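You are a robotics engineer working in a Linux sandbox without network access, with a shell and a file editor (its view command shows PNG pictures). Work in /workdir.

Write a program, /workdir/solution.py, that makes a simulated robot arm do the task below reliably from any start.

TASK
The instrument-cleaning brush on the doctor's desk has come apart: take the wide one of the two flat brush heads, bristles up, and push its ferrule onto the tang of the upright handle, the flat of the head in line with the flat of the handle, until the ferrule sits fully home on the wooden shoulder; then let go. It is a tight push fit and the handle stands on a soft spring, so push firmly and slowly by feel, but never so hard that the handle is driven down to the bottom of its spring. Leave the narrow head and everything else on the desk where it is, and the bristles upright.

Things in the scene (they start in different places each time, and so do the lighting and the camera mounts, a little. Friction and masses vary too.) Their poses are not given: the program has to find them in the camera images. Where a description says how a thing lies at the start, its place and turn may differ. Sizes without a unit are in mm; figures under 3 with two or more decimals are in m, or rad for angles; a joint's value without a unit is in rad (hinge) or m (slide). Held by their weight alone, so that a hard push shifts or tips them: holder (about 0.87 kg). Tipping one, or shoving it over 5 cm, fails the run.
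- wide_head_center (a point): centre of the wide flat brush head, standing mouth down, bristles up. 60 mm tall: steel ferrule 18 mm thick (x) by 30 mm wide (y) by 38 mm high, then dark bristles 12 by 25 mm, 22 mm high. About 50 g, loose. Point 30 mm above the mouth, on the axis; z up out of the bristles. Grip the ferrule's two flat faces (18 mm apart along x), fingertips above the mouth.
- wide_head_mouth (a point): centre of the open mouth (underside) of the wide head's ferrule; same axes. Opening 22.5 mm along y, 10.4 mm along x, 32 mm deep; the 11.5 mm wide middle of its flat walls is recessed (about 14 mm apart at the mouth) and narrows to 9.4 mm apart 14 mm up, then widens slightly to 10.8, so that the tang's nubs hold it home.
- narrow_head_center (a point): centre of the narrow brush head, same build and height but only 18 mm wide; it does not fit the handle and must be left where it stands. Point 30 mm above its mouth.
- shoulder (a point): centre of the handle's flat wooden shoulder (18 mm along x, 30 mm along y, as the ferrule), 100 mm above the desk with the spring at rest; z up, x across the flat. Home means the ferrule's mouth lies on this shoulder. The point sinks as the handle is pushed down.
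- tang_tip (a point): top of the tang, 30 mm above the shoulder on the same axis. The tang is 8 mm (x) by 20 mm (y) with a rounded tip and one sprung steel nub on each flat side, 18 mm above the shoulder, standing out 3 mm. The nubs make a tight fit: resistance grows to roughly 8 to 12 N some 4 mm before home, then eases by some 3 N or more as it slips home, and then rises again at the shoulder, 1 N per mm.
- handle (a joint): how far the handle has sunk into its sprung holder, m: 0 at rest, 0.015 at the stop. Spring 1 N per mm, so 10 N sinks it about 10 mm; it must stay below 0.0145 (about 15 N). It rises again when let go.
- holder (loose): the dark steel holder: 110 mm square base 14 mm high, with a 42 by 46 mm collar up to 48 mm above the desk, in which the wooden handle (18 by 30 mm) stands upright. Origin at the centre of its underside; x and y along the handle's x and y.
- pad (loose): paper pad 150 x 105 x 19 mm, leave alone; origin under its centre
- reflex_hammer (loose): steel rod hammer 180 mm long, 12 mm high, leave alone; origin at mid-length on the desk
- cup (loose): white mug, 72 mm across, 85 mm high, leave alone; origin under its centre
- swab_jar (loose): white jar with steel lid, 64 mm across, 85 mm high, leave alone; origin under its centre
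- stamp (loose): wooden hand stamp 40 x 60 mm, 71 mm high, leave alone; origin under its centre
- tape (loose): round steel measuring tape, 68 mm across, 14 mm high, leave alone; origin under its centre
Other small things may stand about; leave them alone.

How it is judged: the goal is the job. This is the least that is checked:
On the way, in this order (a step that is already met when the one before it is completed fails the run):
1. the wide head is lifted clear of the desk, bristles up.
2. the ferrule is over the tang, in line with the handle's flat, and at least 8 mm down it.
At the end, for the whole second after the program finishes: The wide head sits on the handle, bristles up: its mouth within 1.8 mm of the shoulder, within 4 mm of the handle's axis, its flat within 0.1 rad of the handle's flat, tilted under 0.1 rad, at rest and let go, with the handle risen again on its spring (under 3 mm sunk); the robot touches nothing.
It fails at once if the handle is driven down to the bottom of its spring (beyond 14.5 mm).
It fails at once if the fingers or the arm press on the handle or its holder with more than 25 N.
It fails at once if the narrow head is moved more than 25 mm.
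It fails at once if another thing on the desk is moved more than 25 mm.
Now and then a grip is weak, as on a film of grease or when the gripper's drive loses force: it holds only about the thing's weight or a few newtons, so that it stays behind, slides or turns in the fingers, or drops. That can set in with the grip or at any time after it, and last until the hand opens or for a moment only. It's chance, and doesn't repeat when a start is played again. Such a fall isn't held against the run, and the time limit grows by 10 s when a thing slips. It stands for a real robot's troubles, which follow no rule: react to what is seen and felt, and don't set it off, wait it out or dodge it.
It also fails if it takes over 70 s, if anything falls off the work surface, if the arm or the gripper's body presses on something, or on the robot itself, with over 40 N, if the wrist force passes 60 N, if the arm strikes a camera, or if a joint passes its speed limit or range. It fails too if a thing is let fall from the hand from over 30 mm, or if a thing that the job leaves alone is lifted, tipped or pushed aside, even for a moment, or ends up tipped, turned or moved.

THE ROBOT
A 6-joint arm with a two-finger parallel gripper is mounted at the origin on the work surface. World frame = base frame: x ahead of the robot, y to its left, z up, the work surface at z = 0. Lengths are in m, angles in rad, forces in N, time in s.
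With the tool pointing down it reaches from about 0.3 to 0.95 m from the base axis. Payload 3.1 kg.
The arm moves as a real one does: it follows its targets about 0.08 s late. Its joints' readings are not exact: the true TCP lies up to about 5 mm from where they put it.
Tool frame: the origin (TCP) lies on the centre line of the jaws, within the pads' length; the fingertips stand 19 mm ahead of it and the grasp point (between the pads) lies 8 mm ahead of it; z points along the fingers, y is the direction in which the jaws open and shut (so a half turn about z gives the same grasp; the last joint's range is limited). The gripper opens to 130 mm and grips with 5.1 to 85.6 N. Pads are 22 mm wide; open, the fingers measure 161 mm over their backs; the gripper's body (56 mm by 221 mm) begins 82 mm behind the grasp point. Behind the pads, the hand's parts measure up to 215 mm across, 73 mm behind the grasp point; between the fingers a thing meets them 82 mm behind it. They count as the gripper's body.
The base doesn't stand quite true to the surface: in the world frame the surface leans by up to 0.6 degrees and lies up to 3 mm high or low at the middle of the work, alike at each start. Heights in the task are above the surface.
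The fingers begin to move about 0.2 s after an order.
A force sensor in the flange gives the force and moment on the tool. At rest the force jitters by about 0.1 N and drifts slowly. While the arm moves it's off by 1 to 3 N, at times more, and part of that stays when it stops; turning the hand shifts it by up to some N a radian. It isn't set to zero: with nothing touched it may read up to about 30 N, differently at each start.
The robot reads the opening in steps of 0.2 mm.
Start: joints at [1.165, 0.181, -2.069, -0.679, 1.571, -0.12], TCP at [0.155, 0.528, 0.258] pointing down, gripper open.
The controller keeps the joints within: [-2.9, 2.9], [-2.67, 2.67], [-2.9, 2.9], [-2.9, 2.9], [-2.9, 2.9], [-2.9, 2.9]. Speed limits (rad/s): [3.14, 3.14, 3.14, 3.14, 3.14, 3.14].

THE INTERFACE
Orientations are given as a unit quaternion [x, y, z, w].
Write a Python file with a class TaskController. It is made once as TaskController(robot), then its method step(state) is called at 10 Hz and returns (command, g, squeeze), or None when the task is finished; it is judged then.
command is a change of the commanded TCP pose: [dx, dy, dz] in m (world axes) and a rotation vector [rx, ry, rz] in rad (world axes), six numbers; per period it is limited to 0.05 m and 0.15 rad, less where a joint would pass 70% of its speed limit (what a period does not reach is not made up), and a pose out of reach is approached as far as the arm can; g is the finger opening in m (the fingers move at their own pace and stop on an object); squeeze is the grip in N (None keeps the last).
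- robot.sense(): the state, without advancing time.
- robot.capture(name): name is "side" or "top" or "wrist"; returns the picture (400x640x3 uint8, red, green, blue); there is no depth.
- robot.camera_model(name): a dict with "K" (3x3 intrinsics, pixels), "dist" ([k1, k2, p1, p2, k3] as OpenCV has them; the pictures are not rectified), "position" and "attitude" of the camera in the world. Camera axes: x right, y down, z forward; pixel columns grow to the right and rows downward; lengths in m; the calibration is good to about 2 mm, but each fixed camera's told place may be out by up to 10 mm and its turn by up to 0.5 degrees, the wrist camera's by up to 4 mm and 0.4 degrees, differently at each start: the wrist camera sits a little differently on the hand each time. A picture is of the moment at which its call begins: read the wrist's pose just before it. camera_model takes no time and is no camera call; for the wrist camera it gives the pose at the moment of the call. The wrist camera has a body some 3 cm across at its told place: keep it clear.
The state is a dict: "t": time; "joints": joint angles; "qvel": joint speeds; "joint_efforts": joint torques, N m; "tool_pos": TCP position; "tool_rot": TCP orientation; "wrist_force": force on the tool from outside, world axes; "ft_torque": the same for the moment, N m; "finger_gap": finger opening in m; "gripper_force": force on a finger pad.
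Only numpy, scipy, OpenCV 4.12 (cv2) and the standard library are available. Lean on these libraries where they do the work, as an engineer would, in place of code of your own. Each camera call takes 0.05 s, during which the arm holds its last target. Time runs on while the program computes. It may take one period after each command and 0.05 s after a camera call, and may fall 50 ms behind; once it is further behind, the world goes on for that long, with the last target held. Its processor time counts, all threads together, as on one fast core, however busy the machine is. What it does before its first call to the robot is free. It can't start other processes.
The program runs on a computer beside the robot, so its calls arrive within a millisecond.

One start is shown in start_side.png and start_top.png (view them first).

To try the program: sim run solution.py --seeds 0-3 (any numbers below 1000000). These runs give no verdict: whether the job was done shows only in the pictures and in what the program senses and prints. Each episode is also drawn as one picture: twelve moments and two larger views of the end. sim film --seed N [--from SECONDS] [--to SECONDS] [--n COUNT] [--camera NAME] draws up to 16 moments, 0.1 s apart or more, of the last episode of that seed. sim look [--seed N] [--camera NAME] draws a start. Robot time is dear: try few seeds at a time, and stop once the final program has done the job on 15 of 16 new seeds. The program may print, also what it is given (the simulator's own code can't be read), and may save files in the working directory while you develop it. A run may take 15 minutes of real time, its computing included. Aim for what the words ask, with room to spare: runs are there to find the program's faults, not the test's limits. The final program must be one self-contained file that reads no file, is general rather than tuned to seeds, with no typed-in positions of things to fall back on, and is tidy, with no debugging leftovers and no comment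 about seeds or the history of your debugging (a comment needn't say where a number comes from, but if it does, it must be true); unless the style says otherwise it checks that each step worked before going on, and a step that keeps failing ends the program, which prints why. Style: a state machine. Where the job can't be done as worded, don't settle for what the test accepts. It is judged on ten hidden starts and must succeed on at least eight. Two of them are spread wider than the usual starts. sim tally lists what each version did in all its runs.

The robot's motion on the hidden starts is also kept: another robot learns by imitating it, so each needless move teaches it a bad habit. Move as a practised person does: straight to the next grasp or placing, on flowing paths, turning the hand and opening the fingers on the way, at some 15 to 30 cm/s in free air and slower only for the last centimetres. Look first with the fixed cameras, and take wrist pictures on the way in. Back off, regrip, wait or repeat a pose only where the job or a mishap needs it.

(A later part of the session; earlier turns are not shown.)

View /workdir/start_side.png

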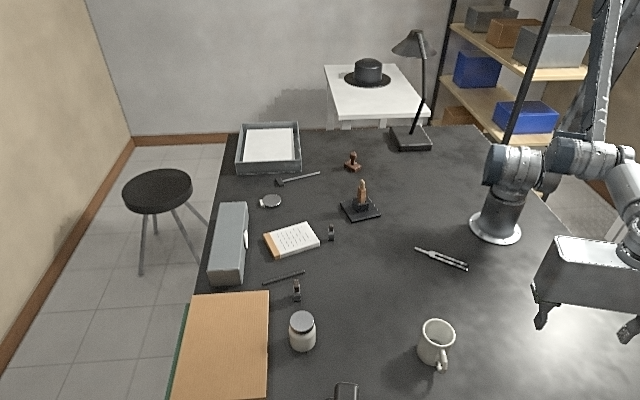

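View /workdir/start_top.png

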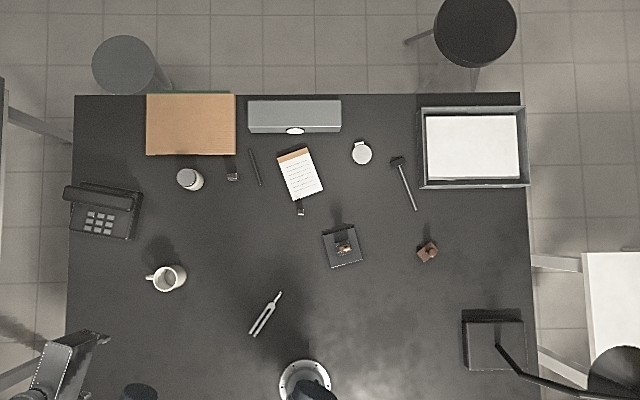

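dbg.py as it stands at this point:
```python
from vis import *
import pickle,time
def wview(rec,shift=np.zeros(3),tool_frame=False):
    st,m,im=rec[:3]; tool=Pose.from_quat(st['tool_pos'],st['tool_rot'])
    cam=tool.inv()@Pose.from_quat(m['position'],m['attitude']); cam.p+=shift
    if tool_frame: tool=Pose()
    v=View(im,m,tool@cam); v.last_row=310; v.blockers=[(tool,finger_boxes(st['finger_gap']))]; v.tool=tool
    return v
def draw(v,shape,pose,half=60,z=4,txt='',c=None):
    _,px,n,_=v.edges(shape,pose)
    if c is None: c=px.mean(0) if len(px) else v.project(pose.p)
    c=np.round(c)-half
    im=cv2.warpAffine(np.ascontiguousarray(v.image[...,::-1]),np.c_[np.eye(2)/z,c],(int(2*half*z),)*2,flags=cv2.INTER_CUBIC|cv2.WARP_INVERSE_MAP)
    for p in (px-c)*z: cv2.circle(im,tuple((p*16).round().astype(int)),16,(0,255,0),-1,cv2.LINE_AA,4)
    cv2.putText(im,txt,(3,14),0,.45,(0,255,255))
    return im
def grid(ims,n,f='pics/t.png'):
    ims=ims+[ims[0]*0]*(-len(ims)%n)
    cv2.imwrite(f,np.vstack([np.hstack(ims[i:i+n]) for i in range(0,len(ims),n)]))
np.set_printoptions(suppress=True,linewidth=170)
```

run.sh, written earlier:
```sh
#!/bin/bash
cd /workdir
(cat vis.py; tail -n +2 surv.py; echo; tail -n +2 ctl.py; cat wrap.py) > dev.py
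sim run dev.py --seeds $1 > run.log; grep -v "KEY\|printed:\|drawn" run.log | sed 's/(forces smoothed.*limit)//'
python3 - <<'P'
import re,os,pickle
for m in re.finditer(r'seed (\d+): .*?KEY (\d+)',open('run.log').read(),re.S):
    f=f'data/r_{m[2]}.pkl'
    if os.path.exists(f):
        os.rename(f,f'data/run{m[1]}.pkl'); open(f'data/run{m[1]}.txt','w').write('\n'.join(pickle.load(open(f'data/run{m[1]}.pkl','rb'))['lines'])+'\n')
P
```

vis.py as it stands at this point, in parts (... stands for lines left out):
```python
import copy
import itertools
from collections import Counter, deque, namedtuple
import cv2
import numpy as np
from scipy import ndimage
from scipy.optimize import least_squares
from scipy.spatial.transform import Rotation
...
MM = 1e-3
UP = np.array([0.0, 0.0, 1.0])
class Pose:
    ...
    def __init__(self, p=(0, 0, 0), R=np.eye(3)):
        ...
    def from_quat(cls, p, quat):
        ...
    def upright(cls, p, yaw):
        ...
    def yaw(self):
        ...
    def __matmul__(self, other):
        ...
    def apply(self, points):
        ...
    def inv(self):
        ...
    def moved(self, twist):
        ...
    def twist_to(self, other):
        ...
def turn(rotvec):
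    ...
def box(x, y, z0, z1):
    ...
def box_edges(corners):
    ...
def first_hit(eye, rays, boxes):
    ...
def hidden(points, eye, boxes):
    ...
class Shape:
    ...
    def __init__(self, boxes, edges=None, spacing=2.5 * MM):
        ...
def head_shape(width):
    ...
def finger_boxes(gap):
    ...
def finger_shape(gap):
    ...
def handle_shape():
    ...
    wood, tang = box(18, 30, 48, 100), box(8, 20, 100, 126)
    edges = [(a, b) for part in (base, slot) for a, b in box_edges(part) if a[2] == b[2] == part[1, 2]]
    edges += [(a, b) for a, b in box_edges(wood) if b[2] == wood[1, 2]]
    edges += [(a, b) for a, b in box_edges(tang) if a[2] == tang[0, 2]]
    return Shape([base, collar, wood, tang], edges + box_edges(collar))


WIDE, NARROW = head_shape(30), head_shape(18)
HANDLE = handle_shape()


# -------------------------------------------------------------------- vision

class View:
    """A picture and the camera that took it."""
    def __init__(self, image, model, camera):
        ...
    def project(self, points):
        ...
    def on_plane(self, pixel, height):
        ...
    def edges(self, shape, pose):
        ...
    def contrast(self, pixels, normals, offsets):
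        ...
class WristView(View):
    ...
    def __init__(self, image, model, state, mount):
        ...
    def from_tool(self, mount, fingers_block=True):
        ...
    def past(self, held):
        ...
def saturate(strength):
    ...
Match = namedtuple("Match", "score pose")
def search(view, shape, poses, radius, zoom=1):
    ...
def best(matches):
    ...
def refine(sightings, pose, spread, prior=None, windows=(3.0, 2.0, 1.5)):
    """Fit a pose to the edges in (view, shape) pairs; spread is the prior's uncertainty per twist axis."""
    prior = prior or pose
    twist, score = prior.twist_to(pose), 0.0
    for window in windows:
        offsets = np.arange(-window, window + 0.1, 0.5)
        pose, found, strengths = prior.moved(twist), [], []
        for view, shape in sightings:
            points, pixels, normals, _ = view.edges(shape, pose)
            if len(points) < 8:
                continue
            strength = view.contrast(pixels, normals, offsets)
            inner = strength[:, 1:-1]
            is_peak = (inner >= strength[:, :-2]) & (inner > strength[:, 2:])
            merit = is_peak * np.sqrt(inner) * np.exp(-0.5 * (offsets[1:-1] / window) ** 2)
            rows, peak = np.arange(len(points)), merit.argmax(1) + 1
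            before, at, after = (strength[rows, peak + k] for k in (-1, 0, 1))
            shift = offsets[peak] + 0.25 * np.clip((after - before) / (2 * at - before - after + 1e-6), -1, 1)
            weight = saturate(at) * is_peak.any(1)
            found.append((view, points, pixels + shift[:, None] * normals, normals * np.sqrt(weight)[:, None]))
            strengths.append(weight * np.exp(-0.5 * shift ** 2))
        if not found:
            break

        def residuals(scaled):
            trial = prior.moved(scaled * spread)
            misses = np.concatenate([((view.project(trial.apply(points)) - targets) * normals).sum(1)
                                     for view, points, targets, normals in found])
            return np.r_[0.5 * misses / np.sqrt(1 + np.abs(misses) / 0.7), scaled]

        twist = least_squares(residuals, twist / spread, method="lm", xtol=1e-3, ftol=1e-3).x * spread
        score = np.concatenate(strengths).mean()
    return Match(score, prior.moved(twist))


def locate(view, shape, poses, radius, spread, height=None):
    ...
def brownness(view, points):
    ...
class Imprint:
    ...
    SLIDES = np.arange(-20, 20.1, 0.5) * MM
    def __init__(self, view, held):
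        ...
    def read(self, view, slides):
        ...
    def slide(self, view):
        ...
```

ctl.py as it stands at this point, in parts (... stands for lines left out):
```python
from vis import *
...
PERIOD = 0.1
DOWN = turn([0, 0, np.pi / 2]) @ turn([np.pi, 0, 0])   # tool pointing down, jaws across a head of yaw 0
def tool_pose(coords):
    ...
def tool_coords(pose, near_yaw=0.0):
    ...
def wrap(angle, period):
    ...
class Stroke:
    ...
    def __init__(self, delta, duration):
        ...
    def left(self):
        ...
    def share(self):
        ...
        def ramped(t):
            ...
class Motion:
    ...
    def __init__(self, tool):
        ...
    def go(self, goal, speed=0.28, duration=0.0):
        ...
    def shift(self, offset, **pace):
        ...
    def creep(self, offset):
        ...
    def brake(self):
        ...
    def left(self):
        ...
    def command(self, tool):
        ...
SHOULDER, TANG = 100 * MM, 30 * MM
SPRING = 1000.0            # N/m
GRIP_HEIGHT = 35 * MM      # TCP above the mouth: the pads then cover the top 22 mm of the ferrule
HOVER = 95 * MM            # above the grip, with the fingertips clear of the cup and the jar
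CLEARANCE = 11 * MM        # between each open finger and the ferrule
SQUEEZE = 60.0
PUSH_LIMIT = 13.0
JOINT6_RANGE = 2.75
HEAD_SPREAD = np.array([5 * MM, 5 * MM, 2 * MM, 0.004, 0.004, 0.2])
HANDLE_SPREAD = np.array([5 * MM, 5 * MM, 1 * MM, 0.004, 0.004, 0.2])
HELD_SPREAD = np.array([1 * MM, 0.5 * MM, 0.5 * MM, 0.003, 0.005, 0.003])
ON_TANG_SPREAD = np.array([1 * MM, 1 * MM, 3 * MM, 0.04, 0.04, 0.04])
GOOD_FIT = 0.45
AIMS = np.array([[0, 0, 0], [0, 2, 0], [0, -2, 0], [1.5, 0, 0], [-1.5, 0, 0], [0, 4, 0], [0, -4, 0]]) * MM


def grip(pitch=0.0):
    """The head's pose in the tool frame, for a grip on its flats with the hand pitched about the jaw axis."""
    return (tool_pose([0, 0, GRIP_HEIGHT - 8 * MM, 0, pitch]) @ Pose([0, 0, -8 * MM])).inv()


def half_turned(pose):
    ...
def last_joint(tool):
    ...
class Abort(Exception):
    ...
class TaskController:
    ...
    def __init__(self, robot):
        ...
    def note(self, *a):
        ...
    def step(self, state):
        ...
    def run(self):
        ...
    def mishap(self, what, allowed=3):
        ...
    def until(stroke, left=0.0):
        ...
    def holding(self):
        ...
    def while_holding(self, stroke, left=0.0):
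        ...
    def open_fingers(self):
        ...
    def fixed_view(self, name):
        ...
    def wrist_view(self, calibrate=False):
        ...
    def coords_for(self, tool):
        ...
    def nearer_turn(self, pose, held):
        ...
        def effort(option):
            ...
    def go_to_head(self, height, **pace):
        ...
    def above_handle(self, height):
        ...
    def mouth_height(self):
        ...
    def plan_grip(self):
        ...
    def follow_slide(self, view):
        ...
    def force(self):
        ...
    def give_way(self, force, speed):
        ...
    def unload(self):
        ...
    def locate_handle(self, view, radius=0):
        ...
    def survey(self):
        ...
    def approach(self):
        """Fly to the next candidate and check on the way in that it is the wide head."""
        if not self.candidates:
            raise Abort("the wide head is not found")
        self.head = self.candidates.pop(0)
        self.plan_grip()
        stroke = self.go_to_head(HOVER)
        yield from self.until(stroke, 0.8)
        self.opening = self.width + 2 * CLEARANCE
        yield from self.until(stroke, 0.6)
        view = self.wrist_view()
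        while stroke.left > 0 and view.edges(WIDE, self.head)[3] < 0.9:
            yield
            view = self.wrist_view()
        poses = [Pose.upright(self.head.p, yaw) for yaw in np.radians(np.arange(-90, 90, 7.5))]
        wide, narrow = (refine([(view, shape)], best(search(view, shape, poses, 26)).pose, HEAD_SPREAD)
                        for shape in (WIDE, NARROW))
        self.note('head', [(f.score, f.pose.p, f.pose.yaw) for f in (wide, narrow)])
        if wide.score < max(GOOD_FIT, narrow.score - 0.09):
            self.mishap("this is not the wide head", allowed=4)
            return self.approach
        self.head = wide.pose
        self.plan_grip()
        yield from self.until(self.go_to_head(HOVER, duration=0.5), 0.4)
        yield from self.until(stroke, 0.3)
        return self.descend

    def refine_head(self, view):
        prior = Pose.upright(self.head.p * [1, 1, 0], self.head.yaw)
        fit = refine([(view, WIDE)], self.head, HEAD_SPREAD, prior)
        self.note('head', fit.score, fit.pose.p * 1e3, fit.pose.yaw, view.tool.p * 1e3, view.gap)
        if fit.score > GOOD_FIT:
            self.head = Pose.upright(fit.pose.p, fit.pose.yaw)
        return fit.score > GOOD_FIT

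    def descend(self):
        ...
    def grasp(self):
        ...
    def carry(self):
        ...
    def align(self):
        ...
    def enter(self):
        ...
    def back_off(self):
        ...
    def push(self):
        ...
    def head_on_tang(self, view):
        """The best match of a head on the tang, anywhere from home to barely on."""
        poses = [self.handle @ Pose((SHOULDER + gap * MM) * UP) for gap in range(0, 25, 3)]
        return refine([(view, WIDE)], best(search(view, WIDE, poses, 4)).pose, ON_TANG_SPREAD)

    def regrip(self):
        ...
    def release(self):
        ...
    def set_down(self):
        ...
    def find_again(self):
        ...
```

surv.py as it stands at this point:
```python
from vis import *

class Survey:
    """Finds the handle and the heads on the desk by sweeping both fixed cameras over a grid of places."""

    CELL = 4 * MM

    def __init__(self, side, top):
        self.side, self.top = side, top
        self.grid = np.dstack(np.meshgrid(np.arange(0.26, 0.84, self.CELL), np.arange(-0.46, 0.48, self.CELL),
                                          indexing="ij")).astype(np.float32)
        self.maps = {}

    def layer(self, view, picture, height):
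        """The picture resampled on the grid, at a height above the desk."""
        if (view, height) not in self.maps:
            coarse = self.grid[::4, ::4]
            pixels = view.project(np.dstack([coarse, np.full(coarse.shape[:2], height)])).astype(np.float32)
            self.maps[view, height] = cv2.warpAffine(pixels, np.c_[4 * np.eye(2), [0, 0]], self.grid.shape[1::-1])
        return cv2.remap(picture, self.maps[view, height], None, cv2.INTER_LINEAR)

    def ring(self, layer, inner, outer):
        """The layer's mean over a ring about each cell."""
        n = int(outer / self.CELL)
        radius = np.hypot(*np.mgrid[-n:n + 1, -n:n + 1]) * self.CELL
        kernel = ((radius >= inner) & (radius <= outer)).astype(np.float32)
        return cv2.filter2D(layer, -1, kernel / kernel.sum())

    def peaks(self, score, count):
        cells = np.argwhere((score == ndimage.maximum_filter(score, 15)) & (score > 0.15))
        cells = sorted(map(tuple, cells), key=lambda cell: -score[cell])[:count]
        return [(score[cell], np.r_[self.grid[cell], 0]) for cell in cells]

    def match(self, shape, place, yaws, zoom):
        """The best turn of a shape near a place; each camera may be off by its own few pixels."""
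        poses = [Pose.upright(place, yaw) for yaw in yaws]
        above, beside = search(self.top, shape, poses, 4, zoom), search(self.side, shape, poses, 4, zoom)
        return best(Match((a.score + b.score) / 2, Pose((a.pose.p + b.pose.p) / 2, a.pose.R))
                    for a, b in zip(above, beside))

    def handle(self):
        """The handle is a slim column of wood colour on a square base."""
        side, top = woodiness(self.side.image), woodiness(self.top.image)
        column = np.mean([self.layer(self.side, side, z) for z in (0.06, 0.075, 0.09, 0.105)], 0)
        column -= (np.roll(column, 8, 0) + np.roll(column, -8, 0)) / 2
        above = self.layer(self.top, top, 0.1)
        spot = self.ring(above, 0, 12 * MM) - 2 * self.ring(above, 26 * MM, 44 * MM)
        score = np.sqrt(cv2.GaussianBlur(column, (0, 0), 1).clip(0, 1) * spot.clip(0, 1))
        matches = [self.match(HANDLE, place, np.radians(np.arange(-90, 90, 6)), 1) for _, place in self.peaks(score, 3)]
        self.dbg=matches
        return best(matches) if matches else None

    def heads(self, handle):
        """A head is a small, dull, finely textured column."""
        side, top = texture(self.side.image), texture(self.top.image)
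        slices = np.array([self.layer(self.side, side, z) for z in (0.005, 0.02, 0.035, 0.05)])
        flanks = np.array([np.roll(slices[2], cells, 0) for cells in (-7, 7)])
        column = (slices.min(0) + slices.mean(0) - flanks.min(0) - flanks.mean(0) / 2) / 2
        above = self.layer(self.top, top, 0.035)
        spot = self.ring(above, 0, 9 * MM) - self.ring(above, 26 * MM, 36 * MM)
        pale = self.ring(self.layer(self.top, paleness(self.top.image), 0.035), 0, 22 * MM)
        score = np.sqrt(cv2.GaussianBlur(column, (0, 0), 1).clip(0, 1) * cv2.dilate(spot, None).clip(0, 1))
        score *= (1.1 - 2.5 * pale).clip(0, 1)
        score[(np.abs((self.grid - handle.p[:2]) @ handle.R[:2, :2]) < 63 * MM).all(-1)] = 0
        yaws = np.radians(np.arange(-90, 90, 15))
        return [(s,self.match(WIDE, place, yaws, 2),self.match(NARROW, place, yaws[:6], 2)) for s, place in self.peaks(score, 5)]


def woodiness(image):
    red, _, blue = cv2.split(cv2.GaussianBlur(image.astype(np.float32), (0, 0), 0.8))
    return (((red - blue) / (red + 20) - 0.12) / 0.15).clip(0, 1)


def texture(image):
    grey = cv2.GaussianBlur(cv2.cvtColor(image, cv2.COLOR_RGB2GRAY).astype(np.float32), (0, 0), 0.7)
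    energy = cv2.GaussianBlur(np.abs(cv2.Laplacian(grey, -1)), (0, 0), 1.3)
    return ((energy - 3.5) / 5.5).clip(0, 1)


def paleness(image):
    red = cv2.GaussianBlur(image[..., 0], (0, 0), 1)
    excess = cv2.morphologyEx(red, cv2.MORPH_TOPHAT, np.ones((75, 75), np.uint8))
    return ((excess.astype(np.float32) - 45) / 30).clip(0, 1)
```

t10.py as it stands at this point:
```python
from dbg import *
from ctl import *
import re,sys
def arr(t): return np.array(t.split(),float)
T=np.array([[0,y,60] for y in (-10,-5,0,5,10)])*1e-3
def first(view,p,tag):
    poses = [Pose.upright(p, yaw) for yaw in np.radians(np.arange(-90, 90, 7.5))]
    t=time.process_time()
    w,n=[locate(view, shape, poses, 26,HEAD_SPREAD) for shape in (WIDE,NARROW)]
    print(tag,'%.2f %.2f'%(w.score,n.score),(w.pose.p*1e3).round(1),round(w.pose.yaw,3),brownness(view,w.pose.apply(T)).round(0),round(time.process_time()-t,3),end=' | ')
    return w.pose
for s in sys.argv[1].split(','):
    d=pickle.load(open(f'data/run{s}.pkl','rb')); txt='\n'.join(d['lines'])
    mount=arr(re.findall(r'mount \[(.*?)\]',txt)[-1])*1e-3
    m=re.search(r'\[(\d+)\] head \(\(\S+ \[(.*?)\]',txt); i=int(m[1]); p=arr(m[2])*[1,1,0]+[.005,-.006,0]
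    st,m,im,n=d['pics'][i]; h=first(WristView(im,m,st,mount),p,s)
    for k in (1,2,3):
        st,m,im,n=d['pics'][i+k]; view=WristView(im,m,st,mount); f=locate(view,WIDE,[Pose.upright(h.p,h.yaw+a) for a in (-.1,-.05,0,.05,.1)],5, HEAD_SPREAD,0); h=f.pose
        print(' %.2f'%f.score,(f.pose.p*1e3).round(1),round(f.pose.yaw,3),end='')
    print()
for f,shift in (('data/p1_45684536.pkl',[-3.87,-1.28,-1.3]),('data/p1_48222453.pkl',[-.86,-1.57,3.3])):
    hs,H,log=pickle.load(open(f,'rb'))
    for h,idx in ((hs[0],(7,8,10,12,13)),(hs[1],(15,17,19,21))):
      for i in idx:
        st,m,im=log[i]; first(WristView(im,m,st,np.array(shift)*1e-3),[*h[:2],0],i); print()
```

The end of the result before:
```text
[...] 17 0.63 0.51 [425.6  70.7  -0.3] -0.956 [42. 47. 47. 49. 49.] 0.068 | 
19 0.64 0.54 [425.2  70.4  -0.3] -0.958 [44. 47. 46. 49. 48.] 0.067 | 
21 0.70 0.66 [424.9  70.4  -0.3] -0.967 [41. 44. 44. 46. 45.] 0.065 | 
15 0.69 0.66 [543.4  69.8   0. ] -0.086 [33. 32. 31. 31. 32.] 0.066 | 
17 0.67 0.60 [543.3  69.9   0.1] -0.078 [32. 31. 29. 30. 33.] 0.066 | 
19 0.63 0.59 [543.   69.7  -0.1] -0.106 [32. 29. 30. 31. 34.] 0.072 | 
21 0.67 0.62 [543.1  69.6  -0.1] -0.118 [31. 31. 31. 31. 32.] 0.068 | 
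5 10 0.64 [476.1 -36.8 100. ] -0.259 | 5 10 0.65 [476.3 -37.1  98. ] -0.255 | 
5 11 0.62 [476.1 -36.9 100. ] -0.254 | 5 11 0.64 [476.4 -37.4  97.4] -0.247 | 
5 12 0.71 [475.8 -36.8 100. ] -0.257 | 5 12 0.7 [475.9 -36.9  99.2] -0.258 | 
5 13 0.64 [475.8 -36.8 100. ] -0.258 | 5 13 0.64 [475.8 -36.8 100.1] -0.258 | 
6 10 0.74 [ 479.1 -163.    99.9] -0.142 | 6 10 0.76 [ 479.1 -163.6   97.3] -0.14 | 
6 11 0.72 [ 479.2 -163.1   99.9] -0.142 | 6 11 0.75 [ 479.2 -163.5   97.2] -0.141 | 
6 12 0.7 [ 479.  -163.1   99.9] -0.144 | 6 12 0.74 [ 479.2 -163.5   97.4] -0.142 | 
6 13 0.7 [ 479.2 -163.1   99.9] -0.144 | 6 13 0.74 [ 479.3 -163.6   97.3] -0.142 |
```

```bash
cd /workdir; sed -i -E "s/\[[0-9.]+, 0.0, -[0-9.]+\]/[1.6, 0.0, -1.6]/" vis.py; python3 - <<'E'
s=open('vis.py').read()
s=s.replace("WIDE, NARROW = head_shape(30), head_shape(18)","WIDE, NARROW = head_shape(30), head_shape(18)\nTUFT_TOPS = np.array([[0, y, 60] for y in range(-10, 11, 5)]) * MM")
open('vis.py','w').write(s)
s=open('ctl.py').read()
a=s.index("        wide, narrow = (refine"); b=s.index("            self.mishap(\"this is not the wide")
s=s[:a]+'''        wide = locate(view, WIDE, poses, 26, HEAD_SPREAD)
        self.note('head', [(wide.score, wide.pose.p, wide.pose.yaw)], brownness(view, wide.pose.apply(TUFT_TOPS)))
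        if wide.score < GOOD_FIT or brownness(view, wide.pose.apply(TUFT_TOPS)).min() < BRISTLE_BROWN:
'''+s[b:]
s=s.replace("GOOD_FIT = 0.45\n","GOOD_FIT = 0.45\nBRISTLE_BROWN = 8.0\n")
s=s.replace('''        prior = Pose.upright(self.head.p * [1, 1, 0], self.head.yaw)
        fit = refine([(view, WIDE)], self.head, HEAD_SPREAD, prior)
''','''        poses = [Pose.upright(self.head.p, self.head.yaw + yaw) for yaw in (-0.12, -0.06, 0, 0.06, 0.12)]
        fit = locate(view, WIDE, poses, 5, HEAD_SPREAD, height=0)
''')
s=s.replace("        return refine([(view, WIDE)], best(search(view, WIDE, poses, 4)).pose, ON_TANG_SPREAD)","        return locate(view, WIDE, poses, 4, ON_TANG_SPREAD)")
open('ctl.py','w').write(s)
E
cat > summ.py <<'E'
import sys,re,numpy as np
def rng(a):
    for p in a.split(','):
        x=p.split('-'); yield from range(int(x[0]),int(x[-1])+1)
for s in rng(sys.argv[1]):
    t=open(f'data/run{s}.txt').read(); L=t.splitlines()
    print('==',s,' '.join(l.split()[0]+':'+l.split()[-1] for l in L if 'STATE' in l))
    P=np.array([[float(x) for x in re.findall(r'-?\d+\.\d*',l.split('push')[1])] for l in L if '] push' in l])
    E=np.array([[float(x) for x in re.findall(r'-?\d+\.\d*',l.split('enter')[1])] for l in L if '] enter' in l])
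    if len(E): print('   enter maxF',np.abs(E[:,3:]).max(0).round(1),'off',np.abs(E[:,:2]).max(0).round(1))
    if len(P): print('   push side %.1f'%np.hypot(P[:,3],P[:,4]).max(),'end',P[-1,:7].round(1),'Fz',' '.join('%.0f'%f for f in P[:,5]))
    print('   slide',' '.join('%s(%.2f/%.2f)'%(m[0] if m[0]=='None' else '%g'%(float(m[0])*1e3),float(m[1]),float(m[2])) for m in re.findall(r'slide (\S+) \((\S+) \S+ (\S+)',t)))
    for l in L:
        if any(k in l for k in ('ontang','rest','held0','head ((','Trace','Error','File','desk')): print('  ',l)
    print('   handle',' '.join(m for m in re.findall(r'\] handle (\d\.\d\d)',t)),' head',' '.join(m for m in re.findall(r'\] head (\d\.\d\d)',t)))
E
./run.sh 1-3,7-11; python3 summ.py 1-3,7-11
```

```text
seed 1: ran (13.47 s, 0.17 s of it while the program computed)
  peaks : {'wrist_N': 10.91, 'joint_speed': 0.46}
seed 2: ran (13.47 s, 0.17 s of it while the program computed)
  peaks : {'wrist_N': 10.48, 'joint_speed': 0.26}
seed 3: ran (13.02 s, 0.17 s of it while the program computed)
  peaks : {'wrist_N': 8.98, 'joint_speed': 0.43}
seed 7: ran (12.62 s, 0.17 s of it while the program computed)
  peaks : {'wrist_N': 10.46, 'joint_speed': 0.53}
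seed 8: ran (14.45 s, 0.15 s of it while the program computed)
  peaks : {'wrist_N': 10.93, 'joint_speed': 0.4}
seed 9: ran (8.81 s, 0.16 s of it while the program computed)
  peaks : {'wrist_N': 6.19, 'joint_speed': 0.51}
    6.4 s: the wrist camera does not see the handle
    6.8 s: the wrist camera does not see the handle
    7.1 s: the wrist camera does not see the handle
    7.5 s: the wrist camera does not see the handle
    Giving up in state 'align': the wrist camera does not see the handle (4 times)
seed 10: ran (13.41 s, 0.16 s of it while the program computed)
  peaks : {'wrist_N': 10.21, 'joint_speed': 0.43}
seed 11: ran (13.42 s, 0.12 s of it while the program computed)
  peaks : {'wrist_N': 10.18, 'joint_speed': 0.47}
8 run
== 1 0.00:survey 0.00:approach 2.67:descend 3.67:grasp 4.22:carry 6.22:align 7.02:enter 8.02:push 11.12:release
   enter maxF [0.5 0.6 1. ] off [0.7 1.9]
   push side 1.7 end [  0.5  -0.3 -10.7  -0.4   1.1  10.   -0.8] Fz 1 1 0 2 2 3 4 5 6 6 7 8 9 9 9 10 11 11 11 11 8 7 8 9 10
   slide 0(1.00/0.36) 0(0.77/0.43) 0(0.90/0.43) 0(0.96/0.47) 0(0.99/0.47) 0(1.00/0.45) 0(1.00/0.45) 0(0.99/0.47) 0(1.00/0.47)
   2.32 [3] head ((0.5840 [0.6018 0.222  0.0001] -0.6304)) [22.6817 26.3297 27.0904 25.8281 27.1546]
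   4.22 [7] held0 [ 0.3444  0.0656 36.0941] [ 0.4645  0.2928 36.0876]
   11.42 [16] rest [ 0.5678 -0.3518  0.9004]
   12.12 [17] ontang 0.7805 [ -0.2173   0.9349 102.6815] [-0.0072  0.0038  0.0139]
   handle 0.55 0.53  head 0.76 0.76 0.72
== 2 0.00:survey 0.00:approach 2.38:descend 3.38:grasp 3.92:carry 6.12:align 6.92:enter 7.92:push 11.12:release
   enter maxF [1.2 0.9 0.8] off [0.6 1.1]
   push side 2.9 end [-1.5  0.1 -9.5 -1.2  0.2  9.5 -0. ] Fz 1 3 2 2 3 4 5 5 5 6 7 8 8 9 9 10 10 10 10 11 8 7 7 9 9
   slide 0(0.89/0.52) 0(0.70/0.36) 0(0.85/0.43) 0(0.92/0.49) 0(0.96/0.50) 0(0.98/0.54) 0(0.93/0.56) 0(0.91/0.54) 0(0.97/0.53)
   2.02 [3] head ((0.5289 [0.5056 0.2676 0.0002] -0.4486)) [26.0101 26.0463 26.0998 27.224  24.0645]
   3.92 [7] held0 [-0.4042 -0.0334 36.0099] [-0.6354  0.8748 35.9857]
   11.43 [16] rest [-0.2477 -0.4332  0.7659]
   12.12 [17] ontang 0.7239 [ -2.4549   1.9698 106.0438] [-0.0099  0.0078 -0.0102]
   handle 0.66 0.60  head 0.73 0.70 0.71
== 3 0.00:survey 0.00:approach 2.48:descend 3.48:grasp 4.03:carry 6.12:align 6.92:enter 7.92:push 10.68:release
   enter maxF [0.9 0.4 0.6] off [0.6 0.3]
   push side 1.4 end [ 0.6 -0.5 -9.  -0.3  0.5  9.5  0.5] Fz 1 1 1 2 3 4 4 5 6 7 7 8 8 8 9 9 10 9 7 8 8 10
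   slide 0(0.97/0.51) 0(0.66/0.43) 0(0.81/0.57) 0(0.94/0.69) 0(0.97/0.70) 0(0.99/0.71) 0(0.99/0.72) 0(0.93/0.68)
   2.33 [5] head ((0.8317 [ 0.5054  0.2585 -0.0002] 1.1201)) [27.7261 27.3146 26.6896 27.439  26.1802]
   4.03 [9] held0 [-0.6743  0.0414 35.7611] [-0.7435  0.2412 35.7745]
   10.97 [17] rest [0.3322 0.0555 0.8295]
   11.68 [18] ontang 0.7793 [ -0.653    0.3445 103.2255] [-0.0113  0.0066  0.0037]
   handle 0.74 0.70  head 0.68 0.75 0.65
== 7 0.00:survey 0.00:approach 2.08:descend 3.08:grasp 3.62:carry 5.53:align 6.33:enter 7.33:push 10.28:release
   enter maxF [0.3 0.6 0.7] off [0.2 0.3]
   push side 1.8 end [-0.   1.  -9.9 -1.2 -0.4  9.8 -0.1] Fz -0 0 1 2 3 4 5 5 5 6 7 8 8 9 9 10 10 10 10 9 7 8 9 10
   slide 0(0.99/0.40) 0(0.63/0.37) 0(0.81/0.52) 0(0.93/0.60) 0(0.97/0.65) 0(0.97/0.64) 0(0.98/0.67) 0(0.96/0.69)
   1.73 [3] head ((0.6932 [0.4405 0.3055 0.0008] -1.5454)) [21.2187 22.8983 21.1188 22.3916 21.8503]
   3.62 [7] held0 [ 0.4355  0.007  36.3149] [ 0.4213  0.2916 36.3161]
   10.57 [15] rest [ 0.2703 -0.3139  0.7289]
   11.28 [16] ontang 0.6904 [ -0.6532   1.3482 101.1095] [-0.0114  0.0061  0.0013]
   handle 0.69 0.72  head 0.73 0.68 0.75
== 8 0.00:survey 0.00:approach 3.25:descend 4.25:grasp 4.80:carry 6.90:align 7.70:enter 8.70:push 12.10:release
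   enter maxF [0.7 0.4 1. ] off [1.  0.8]
   push side 3.1 end [  0.1  -0.7 -10.1  -1.5   2.2  10.3   0.2] Fz 1 1 1 2 3 4 5 6 6 7 8 8 8 8 9 9 9 10 10 11 7 8 9 9 10 10
   slide 0(0.89/0.43) 0(0.80/0.48) 0(0.85/0.46) 0(0.95/0.53) 0(0.99/0.55) 0(0.98/0.55) 0(0.99/0.55) 0(0.98/0.56) 0(0.99/0.55)
   2.90 [3] head ((0.5577 [ 0.5285 -0.0537 -0.    ] -1.1671)) [25.4156 26.9137 27.0272 26.5762 24.2861]
   4.80 [7] held0 [ 1.5292  0.1005 35.7563] [ 1.3893  0.609  35.7503]
   12.40 [16] rest [ 0.6022 -0.4664  0.3129]
   13.10 [17] ontang 0.8391 [ -0.3492   0.3181 103.7935] [-0.0114  0.0062 -0.0031]
   handle 0.62 0.62  head 0.74 0.74 0.75
== 9 0.00:survey 0.00:approach 2.66:descend 3.66:grasp 4.21:carry 6.41:align 6.76:align 7.11:align 7.46:align
   slide 0(0.98/0.51) 0(0.86/0.52) 0(0.93/0.49) 0(0.96/0.48) 0(0.99/0.46)
   2.31 [3] head ((0.6000 [0.5488 0.1475 0.0003] -1.3007)) [26.801  25.2782 24.7678 25.1298 22.4361]
   4.21 [7] held0 [-0.1327 -0.0547 35.9786] [-0.2327  0.878  36.0031]
   handle 0.34 0.38 0.37 0.41  head 0.70 0.63 0.73
== 10 0.00:survey 0.00:approach 2.56:descend 3.56:grasp 4.11:carry 6.31:align 7.11:enter 8.11:push 11.06:release
   enter maxF [0.6 0.7 0.6] off [0.4 1.1]
   push side 2.2 end [ 0.   0.6 -9.3 -2.2  0.2  9.8  0.5] Fz 0 1 2 2 3 4 4 5 6 7 7 7 8 8 8 9 9 9 7 7 8 9 10
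   slide 0(1.00/0.49) 0(0.48/0.35) 0(0.85/0.65) 0(0.93/0.70) 0(0.98/0.72) 0(0.98/0.72) 0(0.99/0.74) 0(0.84/0.65)
   2.41 [5] head ((0.7403 [ 0.4662  0.1749 -0.0003] 1.1592)) [25.4104 24.2737 25.2988 24.721  25.8857]
   4.11 [9] held0 [-0.1935  0.0989 35.4981] [-0.2527  0.5927 35.4716]
   11.36 [17] rest [ 0.5752 -0.1151  0.4088]
   12.06 [18] ontang 0.7471 [ 0.1106  0.6175 99.513 ] [ 0.013  -0.0073  0.0121]
   handle 0.60 0.62  head 0.76 0.74 0.75
== 11 0.00:survey 0.00:approach 2.92:descend 3.92:grasp 4.47:carry 6.07:align 6.87:enter 7.87:push 11.07:release
   enter maxF [1.3 0.7 1.5] off [0.4 0.7]
   push side 3.3 end [-1.4 -0.2 -9.1 -1.5  1.1  9.9  0.8] Fz 1 2 3 3 3 4 4 5 6 7 7 8 8 9 9 10 10 11 11 8 7 8 9 9 10
   slide 0(0.98/0.53) 0(0.55/0.47) 0(0.83/0.57) 0(0.91/0.64) 0(0.96/0.64) 0(0.95/0.70) 0(0.97/0.70) 0(0.93/0.66) 0(0.98/0.70)
   2.57 [3] head ((0.4795 [ 0.4448 -0.0272  0.    ] -1.2930)) [26.6593 25.3915 26.4739 25.8477 25.2167]
   4.47 [7] held0 [-0.0369 -0.042  34.8758] [ 0.0206  0.3528 34.9286]
   11.37 [16] rest [0.4797 0.0067 0.7076]
   12.07 [17] ontang 0.6843 [ -2.4437   0.5125 103.0529] [-0.0005  0.0045 -0.008 ]
   handle 0.67 0.61  head 0.79 0.77 0.75
```

```bash
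cd /workdir; cat data/run9.txt | grep handle; for s in 0 1 2 3 7 8 10 11; do grep handle data/run$s.txt | head -2 | cut -c1-70; done; python3 - <<'E'
from dbg import *
d=pickle.load(open('data/run9.pkl','rb'))
grid([d['pics'][i][2][...,::-1] for i in (9,12)],2)
E
```

View /workdir/pics/t.png

```text
0.00 [1] handle [ 0.4816 -0.2494  0.    ] 0.2094 (([0.5539 0.1538 0.    ] -1.3090) ([0.4785 0.245  0.    ] -0.7854))
6.41 [9] handle 0.3470 [ 472.7973 -266.3623  100.    ] 0.3665
6.76 [10] handle 0.3817 [ 471.2852 -266.7152  100.    ] 0.3142
7.11 [11] handle 0.3770 [ 471.3419 -266.6688  100.    ] 0.3142
7.46 [12] handle 0.4189 [ 471.3754 -266.6642  100.    ] 0.3142
0.00 [1] handle [ 0.5522 -0.0861 -0.    ] -0.5236 (([0.5895 0.2645 0. 
6.17 [8] handle 0.6676 [550.6108 -91.9115 100.    ] -0.5760
0.00 [1] handle [ 0.4259 -0.0893 -0.    ] 0.5236 (([0.5971 0.2218 0.  
6.22 [9] handle 0.5555 [431.9465 -98.5845 100.    ] 0.5236
0.00 [1] handle [ 0.6334 -0.1141  0.    ] -0.5236 (([ 0.5166  0.2744 -
6.12 [9] handle 0.6635 [ 624.1178 -122.7308  100.    ] -0.5236
0.00 [1] handle [ 0.4295 -0.115   0.    ] 0.1047 (([ 0.5031  0.249  -0
6.12 [11] handle 0.7405 [ 432.1686 -112.1015  100.    ] 0.1047
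0.00 [1] handle [ 0.4973 -0.0193  0.    ] -0.3142 (([ 0.4404  0.2997 -
5.53 [9] handle 0.6915 [497.9944 -19.6101 100.    ] -0.3142
0.00 [1] handle [ 0.6371 -0.2034 -0.    ] 0.3142 (([ 0.5214 -0.0655 -0
6.90 [9] handle 0.6275 [ 642.1014 -191.6738  100.    ] 0.3142
0.00 [1] handle [ 0.5238 -0.2106 -0.    ] -0.4189 (([ 0.4655  0.1781 -
6.31 [11] handle 0.6072 [ 527.5471 -221.6324  100.    ] -0.3665
0.00 [1] handle [ 0.4865 -0.243   0.    ] -0.5236 (([ 0.44   -0.0294 -
6.07 [9] handle 0.6716 [ 489.0984 -244.6421  100.    ] -0.5760
```

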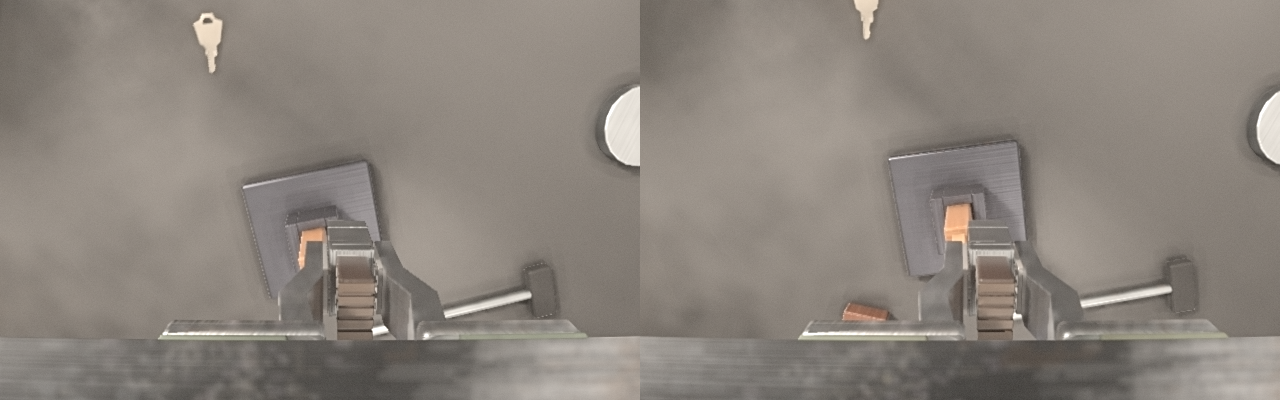

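```bash
cd /workdir; python3 - <<'E'
s=open('vis.py').read()
s=s.replace('''        def residuals(scaled):
            trial = prior.moved(scaled * spread)
''','''        def residuals(change):
            trial = prior.moved(twist + change * spread)
''').replace("/ 0.7), scaled]","/ 0.7), twist / spread + change]").replace('''twist = least_squares(residuals, twist / spread, method="lm", xtol=1e-3, ftol=1e-3).x * spread''','''twist = twist + least_squares(residuals, np.zeros(6), method="lm", xtol=1e-3, ftol=1e-3).x * spread''')
open('vis.py','w').write(s)
s=open('surv.py').read()
s=s.replace('''        return best(Match((a.score + b.score) / 2, Pose((a.pose.p + b.pose.p) / 2, a.pose.R))
                    for a, b in zip(above, beside))''','''        return best(Match((a.score + b.score) / 2, a.pose) for a, b in zip(above, beside))''').replace("search(self.top, shape, poses, 4, zoom), search(self.side, shape, poses, 4, zoom)","search(self.top, shape, poses, 5, zoom), search(self.side, shape, poses, 5, zoom)")
open('surv.py','w').write(s)
E
OMP_NUM_THREADS=1 python3 t10.py 0,1,2,3,5,6,7,8,9,10,11 | head -11
cat > t12.py <<'E'
from dbg import *
from ctl import *
from surv import *
import re,sys
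def arr(t): return np.array(t.split(),float)
for s in sys.argv[1].split(','):
    d=pickle.load(open(f'data/run{s}.pkl','rb')); txt='\n'.join(d['lines'])
    mount=arr(re.findall(r'mount \[(.*?)\]',txt)[-1])*1e-3
    S=Survey(*[View(im,m,Pose.from_quat(m['position'],m['attitude'])) for st,m,im,n in d['pics'][:2]]); H=S.handle().pose; h=S.heads(H)[0]
    m=re.search(r'head \(\(\S+ \[(.*?)\] (\S+?)\)',txt); e=arr(m[1])-h.p
    print(s,'headerr',(e[:2]*1e3).round(0),'%.2f'%wrap(float(m[2])-h.yaw,np.pi),end=' ')
    start=Pose(H.p+e*[1,1,0],H.R)
    for k,i in enumerate(re.findall(r'\[(\d+)\] handle \d',txt)[:3]):
        st,m,im,n=d['pics'][int(i)]; v=WristView(im,m,st,mount).past(grip()); t=time.process_time()
        if k==0:
            p=best(search(v,HANDLE,[start@Pose.upright((0,0,0),y) for y in np.radians(np.arange(-12,13,3))],26)).pose
        f=locate(v,HANDLE,[Pose.upright(p.p,p.yaw+y) for y in (-.05,-.025,0,.025,.05)],5,HANDLE_SPREAD,0); p=f.pose
        print('| %.2f'%f.score,(p.apply([0,0,.1])*1e3).round(1),'%.3f'%p.yaw,'%.3f'%(time.process_time()-t),end=' ')
    print('err',((p.p-start.p)[:2]*1e3).round(0),'%.2f'%(p.yaw-H.yaw))
E
OMP_NUM_THREADS=1 python3 t12.py 0,1,2,3,5,6,7,8,9,10,11
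```

```text
0 0.75 0.58 [587.9 265.7   0.4] -0.931 [25. 23. 25. 23. 20.] 0.068 |  0.68 [586.6 264.1  -0.3] -0.937 0.62 [586.4 263.7  -0.4] -0.941 0.71 [587.6 264.5   0.3] -0.933
1 0.58 0.53 [601.7 222.2   0.1] -0.637 [23. 26. 27. 26. 27.] 0.064 |  0.77 [600.9 221.6   0.4] -0.622 0.77 [601.2 221.9   0.9] -0.615 0.73 [601.5 221.9   0.6] -0.624
2 0.61 0.61 [507.2 266.4  -0.1] -0.426 [26. 25. 25. 26. 24.] 0.066 |  0.74 [504.9 267.8   0.5] -0.452 0.71 [505.  267.9   0.4] -0.469 0.72 [505.1 267.6   0.3] -0.467
3 0.83 0.74 [505.4 258.5  -0.2] 1.12 [28. 27. 27. 27. 26.] 0.063 |  0.69 [505.5 258.5   0.1] 1.132 0.76 [505.5 258.3   0.6] 1.127 0.66 [505.8 258.6   0.7] 1.115
5 0.72 0.73 [425.   72.    0.1] -0.973 [22. 23. 21. 22. 19.] 0.065 |  0.67 [425.   71.6  -0.3] -1.017 0.67 [425.1  71.7  -0.3] -1.003 0.71 [425.2  71.9   0.1] -0.947
6 0.71 0.69 [544.4  70.2  -0.2] -0.044 [22. 22. 21. 22. 20.] 0.071 |  0.76 [542.9  69.8   0. ] -0.096 0.73 [543.   69.8  -0.2] -0.107 0.69 [543.8  69.7  -0.8] -0.054
7 0.70 0.67 [440.4 305.4   0.7] -1.553 [21. 23. 21. 22. 22.] 0.063 |  0.73 [440.6 304.7   0.5] -1.518 0.69 [440.5 304.6   0.3] -1.552 0.75 [440.5 304.5  -0.1] -1.538
8 0.55 0.51 [528.5 -53.7  -0. ] -1.141 [25. 27. 27. 27. 24.] 0.068 |  0.73 [527.4 -52.4  -0.1] -1.157 0.71 [527.5 -52.1  -0. ] -1.172 0.75 [527.7 -51.8  -0.1] -1.163
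9 0.61 0.55 [548.7 147.6   0.3] -1.3 [27. 25. 25. 25. 22.] 0.07 |  0.71 [547.4 147.9   0.1] -1.292 0.64 [547.4 148.2   0.4] -1.294 0.74 [547.  147.9   0.4] -1.29
10 0.74 0.69 [466.2 174.8  -0.2] 1.157 [25. 24. 25. 25. 26.] 0.066 |  0.76 [466.2 174.8   0.2] 1.173 0.74 [466.2 174.8   0.5] 1.162 0.75 [466.2 175.2   0.8] 1.179
11 0.48 0.45 [443.6 -23.    0.2] -1.318 [26. 26. 26. 26. 25.] 0.065 |  0.80 [443.5 -23.4  -0.1] -1.304 0.77 [443.6 -23.   -0.3] -1.297 0.75 [443.4 -22.8   0.4] -1.294
0 headerr [-6.  4.] 0.12 | 0.76 [551.1 -91.7 100. ] -0.574 0.043 | 0.73 [551.2 -92.2  99.9] -0.574 0.028 err [ 2. -3.] -0.05
1 headerr [14. -6.] -0.11 | 0.67 [432.7 -98.1  99.8] 0.564 0.041 | 0.63 [432.5 -98.2  99.6] 0.554 0.034 err [-3. -7.] 0.03
2 headerr [-10.  -5.] 0.07 | 0.73 [ 624.5 -122.9  100. ] -0.497 0.037 | 0.78 [ 623.  -122.   100.3] -0.487 0.029 err [1. 5.] 0.04
3 headerr [ 2. 14.] 0.07 | 0.75 [ 432.3 -112.    99.7] 0.111 0.039 | 0.71 [ 432.  -112.    99.6] 0.110 0.028 err [ 0. -8.] 0.00
5 headerr [4. 7.] -0.19 | 0.65 [476.  -36.8 100. ] -0.258 0.040 | 0.65 [475.9 -36.8  99.9] -0.258 0.028 | 0.70 [475.8 -36.8 100. ] -0.257 0.029 err [-4. -9.] -0.05
6 headerr [6. 9.] 0.16 | 0.73 [ 479.2 -163.2   99.7] -0.142 0.037 | 0.72 [ 479.2 -163.2   99.6] -0.143 0.026 | 0.70 [ 479.1 -163.2   99.6] -0.144 0.028 err [ 0. -3.] -0.04
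7 headerr [ 3. 11.] 0.03 | 0.74 [498.1 -19.9  99.9] -0.320 0.036 | 0.72 [497.9 -19.9  99.7] -0.318 0.029 err [ 1. -7.] -0.00
8 headerr [4. 5.] 0.14 | 0.72 [ 642.4 -192.3  100.1] 0.350 0.041 | 0.67 [ 642.6 -191.8   99.8] 0.355 0.031 err [-1.  5.] 0.04
9 headerr [-8. -0.] 0.01 | 0.66 [ 474.7 -273.8  100. ] 0.334 0.038 | 0.60 [ 474.7 -273.9   99.8] 0.367 0.030 | 0.66 [ 474.1 -273.7  100. ] 0.332 0.031 err [ 2. -1.] 0.12
10 headerr [1. 2.] 0.11 | 0.75 [ 526.8 -221.3   99.9] -0.412 0.037 | 0.75 [ 527.  -221.6   99.8] -0.416 0.027 err [ 5. -2.] 0.00
11 headerr [14. -2.] 0.28 | 0.72 [ 489.1 -244.8  100.1] -0.556 0.039 | 0.72 [ 488.9 -244.    99.9] -0.560 0.030 err [-1. -0.] -0.04
```

```bash
cd /workdir; sed -e 's/^for s in sys/ims=[]\nfor s in sys/' -e "s/        print('| %.2f'%f.score/        if k<2: ims.append(draw(v,HANDLE,p,80,3.8,s))\n        print('| %.2f'%f.score/" t12.py > t13.py; echo "grid(ims[::2]+ims[1::2],3)" >> t13.py; python3 t13.py 2,9,11; grep -E "enter|push|handle" data/run2.txt | cut -c1-100 | head -28
```

View /workdir/pics/t.png

```text
2 headerr [-10.  -5.] 0.07 | 0.73 [ 624.5 -122.9  100. ] -0.497 0.050 | 0.78 [ 623.  -122.   100.3] -0.487 0.040 err [1. 5.] 0.04
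9 headerr [-8. -0.] 0.01 | 0.66 [ 474.7 -273.8  100. ] 0.334 0.051 | 0.60 [ 474.7 -273.9   99.8] 0.367 0.040 | 0.66 [ 474.1 -273.7  100. ] 0.332 0.035 err [ 2. -1.] 0.12
11 headerr [14. -2.] 0.28 | 0.72 [ 489.1 -244.8  100.1] -0.556 0.051 | 0.72 [ 488.9 -244.    99.9] -0.560 0.038 err [-1. -0.] -0.04
0.00 [1] handle [ 0.6334 -0.1141  0.    ] -0.5236 (([ 0.5166  0.2744 -0.    ] -0.5236) ([ 0.5344  0.
6.12 [9] handle 0.6635 [ 624.1178 -122.7308  100.    ] -0.5236
6.58 [10] handle 0.6046 [ 624.0019 -122.6678  100.0904] -0.5141
6.92 [10] STATE enter
6.92 [10] enter [ 0.6462 -0.7921 39.298 ] [0. 0. 0.]
7.03 [10] enter [ 0.5784 -1.1108 37.7   ] [-0.0797  0.1322  0.0909]
7.12 [10] enter [ 0.2365 -0.5909 35.5458] [ 0.1158 -0.1131  0.    ]
7.22 [10] enter [ 0.0593 -0.1732 33.5268] [-0.4348 -0.4547 -0.1398]
7.33 [10] enter [-0.0617  0.1334 31.5125] [-0.4298 -0.3119  0.    ]
7.42 [10] enter [-0.1351  0.3272 29.5129] [-0.146  -0.4589 -0.1554]
7.53 [10] enter [-0.1681  0.4096 27.511 ] [ 0.2085 -0.0552  0.5365]
7.62 [10] enter [-0.1938  0.5529 25.5434] [-0.7283 -0.4869  0.7458]
7.72 [10] enter [-0.0917  0.6919 23.7963] [-0.8323 -0.8585  0.7535]
7.83 [10] enter [-0.5683  0.7502 21.3236] [-1.2182 -0.6591  0.367 ]
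7.92 [11] STATE push
7.92 [11] push [-0.551   0.7703 19.4005] [-1.4333 -0.8439  1.0763] 20.4768 0.0178 59.9735
8.07 [11] push [-0.5233  0.8036 17.5261] [-2.2986 -0.8026  2.6172] 20.1433 0.0178 59.9743
8.18 [11] push [-0.7499  0.7954 15.6226] [-2.267  -0.9782  2.0578] 17.6805 0.0178 59.9735
8.28 [11] push [-0.9781  0.8073 13.7326] [-2.4556 -1.0981  2.1648] 15.8975 0.0178 59.9744
8.38 [11] push [-1.0243  0.8152 12.0223] [-2.733  -0.9003  2.6689] 14.6912 0.0178 59.9753
8.47 [11] push [-1.0435  0.8252 10.39  ] [-2.0302 -0.7211  3.5358] 13.9258 0.0178 59.9741
8.62 [12] push [-1.054   0.8361  8.7345] [-2.2046 -1.0062  4.5094] 13.2439 0.0178 59.9740
8.72 [12] push [-1.1296  0.7999  7.2105] [-1.8246 -0.3497  4.5907] 11.8013 0.0178 59.9738
8.82 [12] push [-1.1768  0.6373  5.6926] [-1.3992  0.1938  5.4424] 11.1350 0.0178 59.9733
8.93 [12] push [-1.1445  0.54    4.2827] [-1.7195  0.3807  6.1044] 10.3871 0.0178 59.9735
9.03 [12] push [-1.0948  0.5037  2.9959] [-2.204  -0.059   6.8875] 9.8834 0.0178 59.9736
9.12 [12] push [-1.0674  0.4799  1.8192] [-2.0044 -0.0804  7.6612] 9.4805 0.0178 59.9737
9.28 [13] push [-1.0661  0.4433  0.6975] [-1.8771 -0.1101  7.9717] 8.6691 0.0178 59.9733
```

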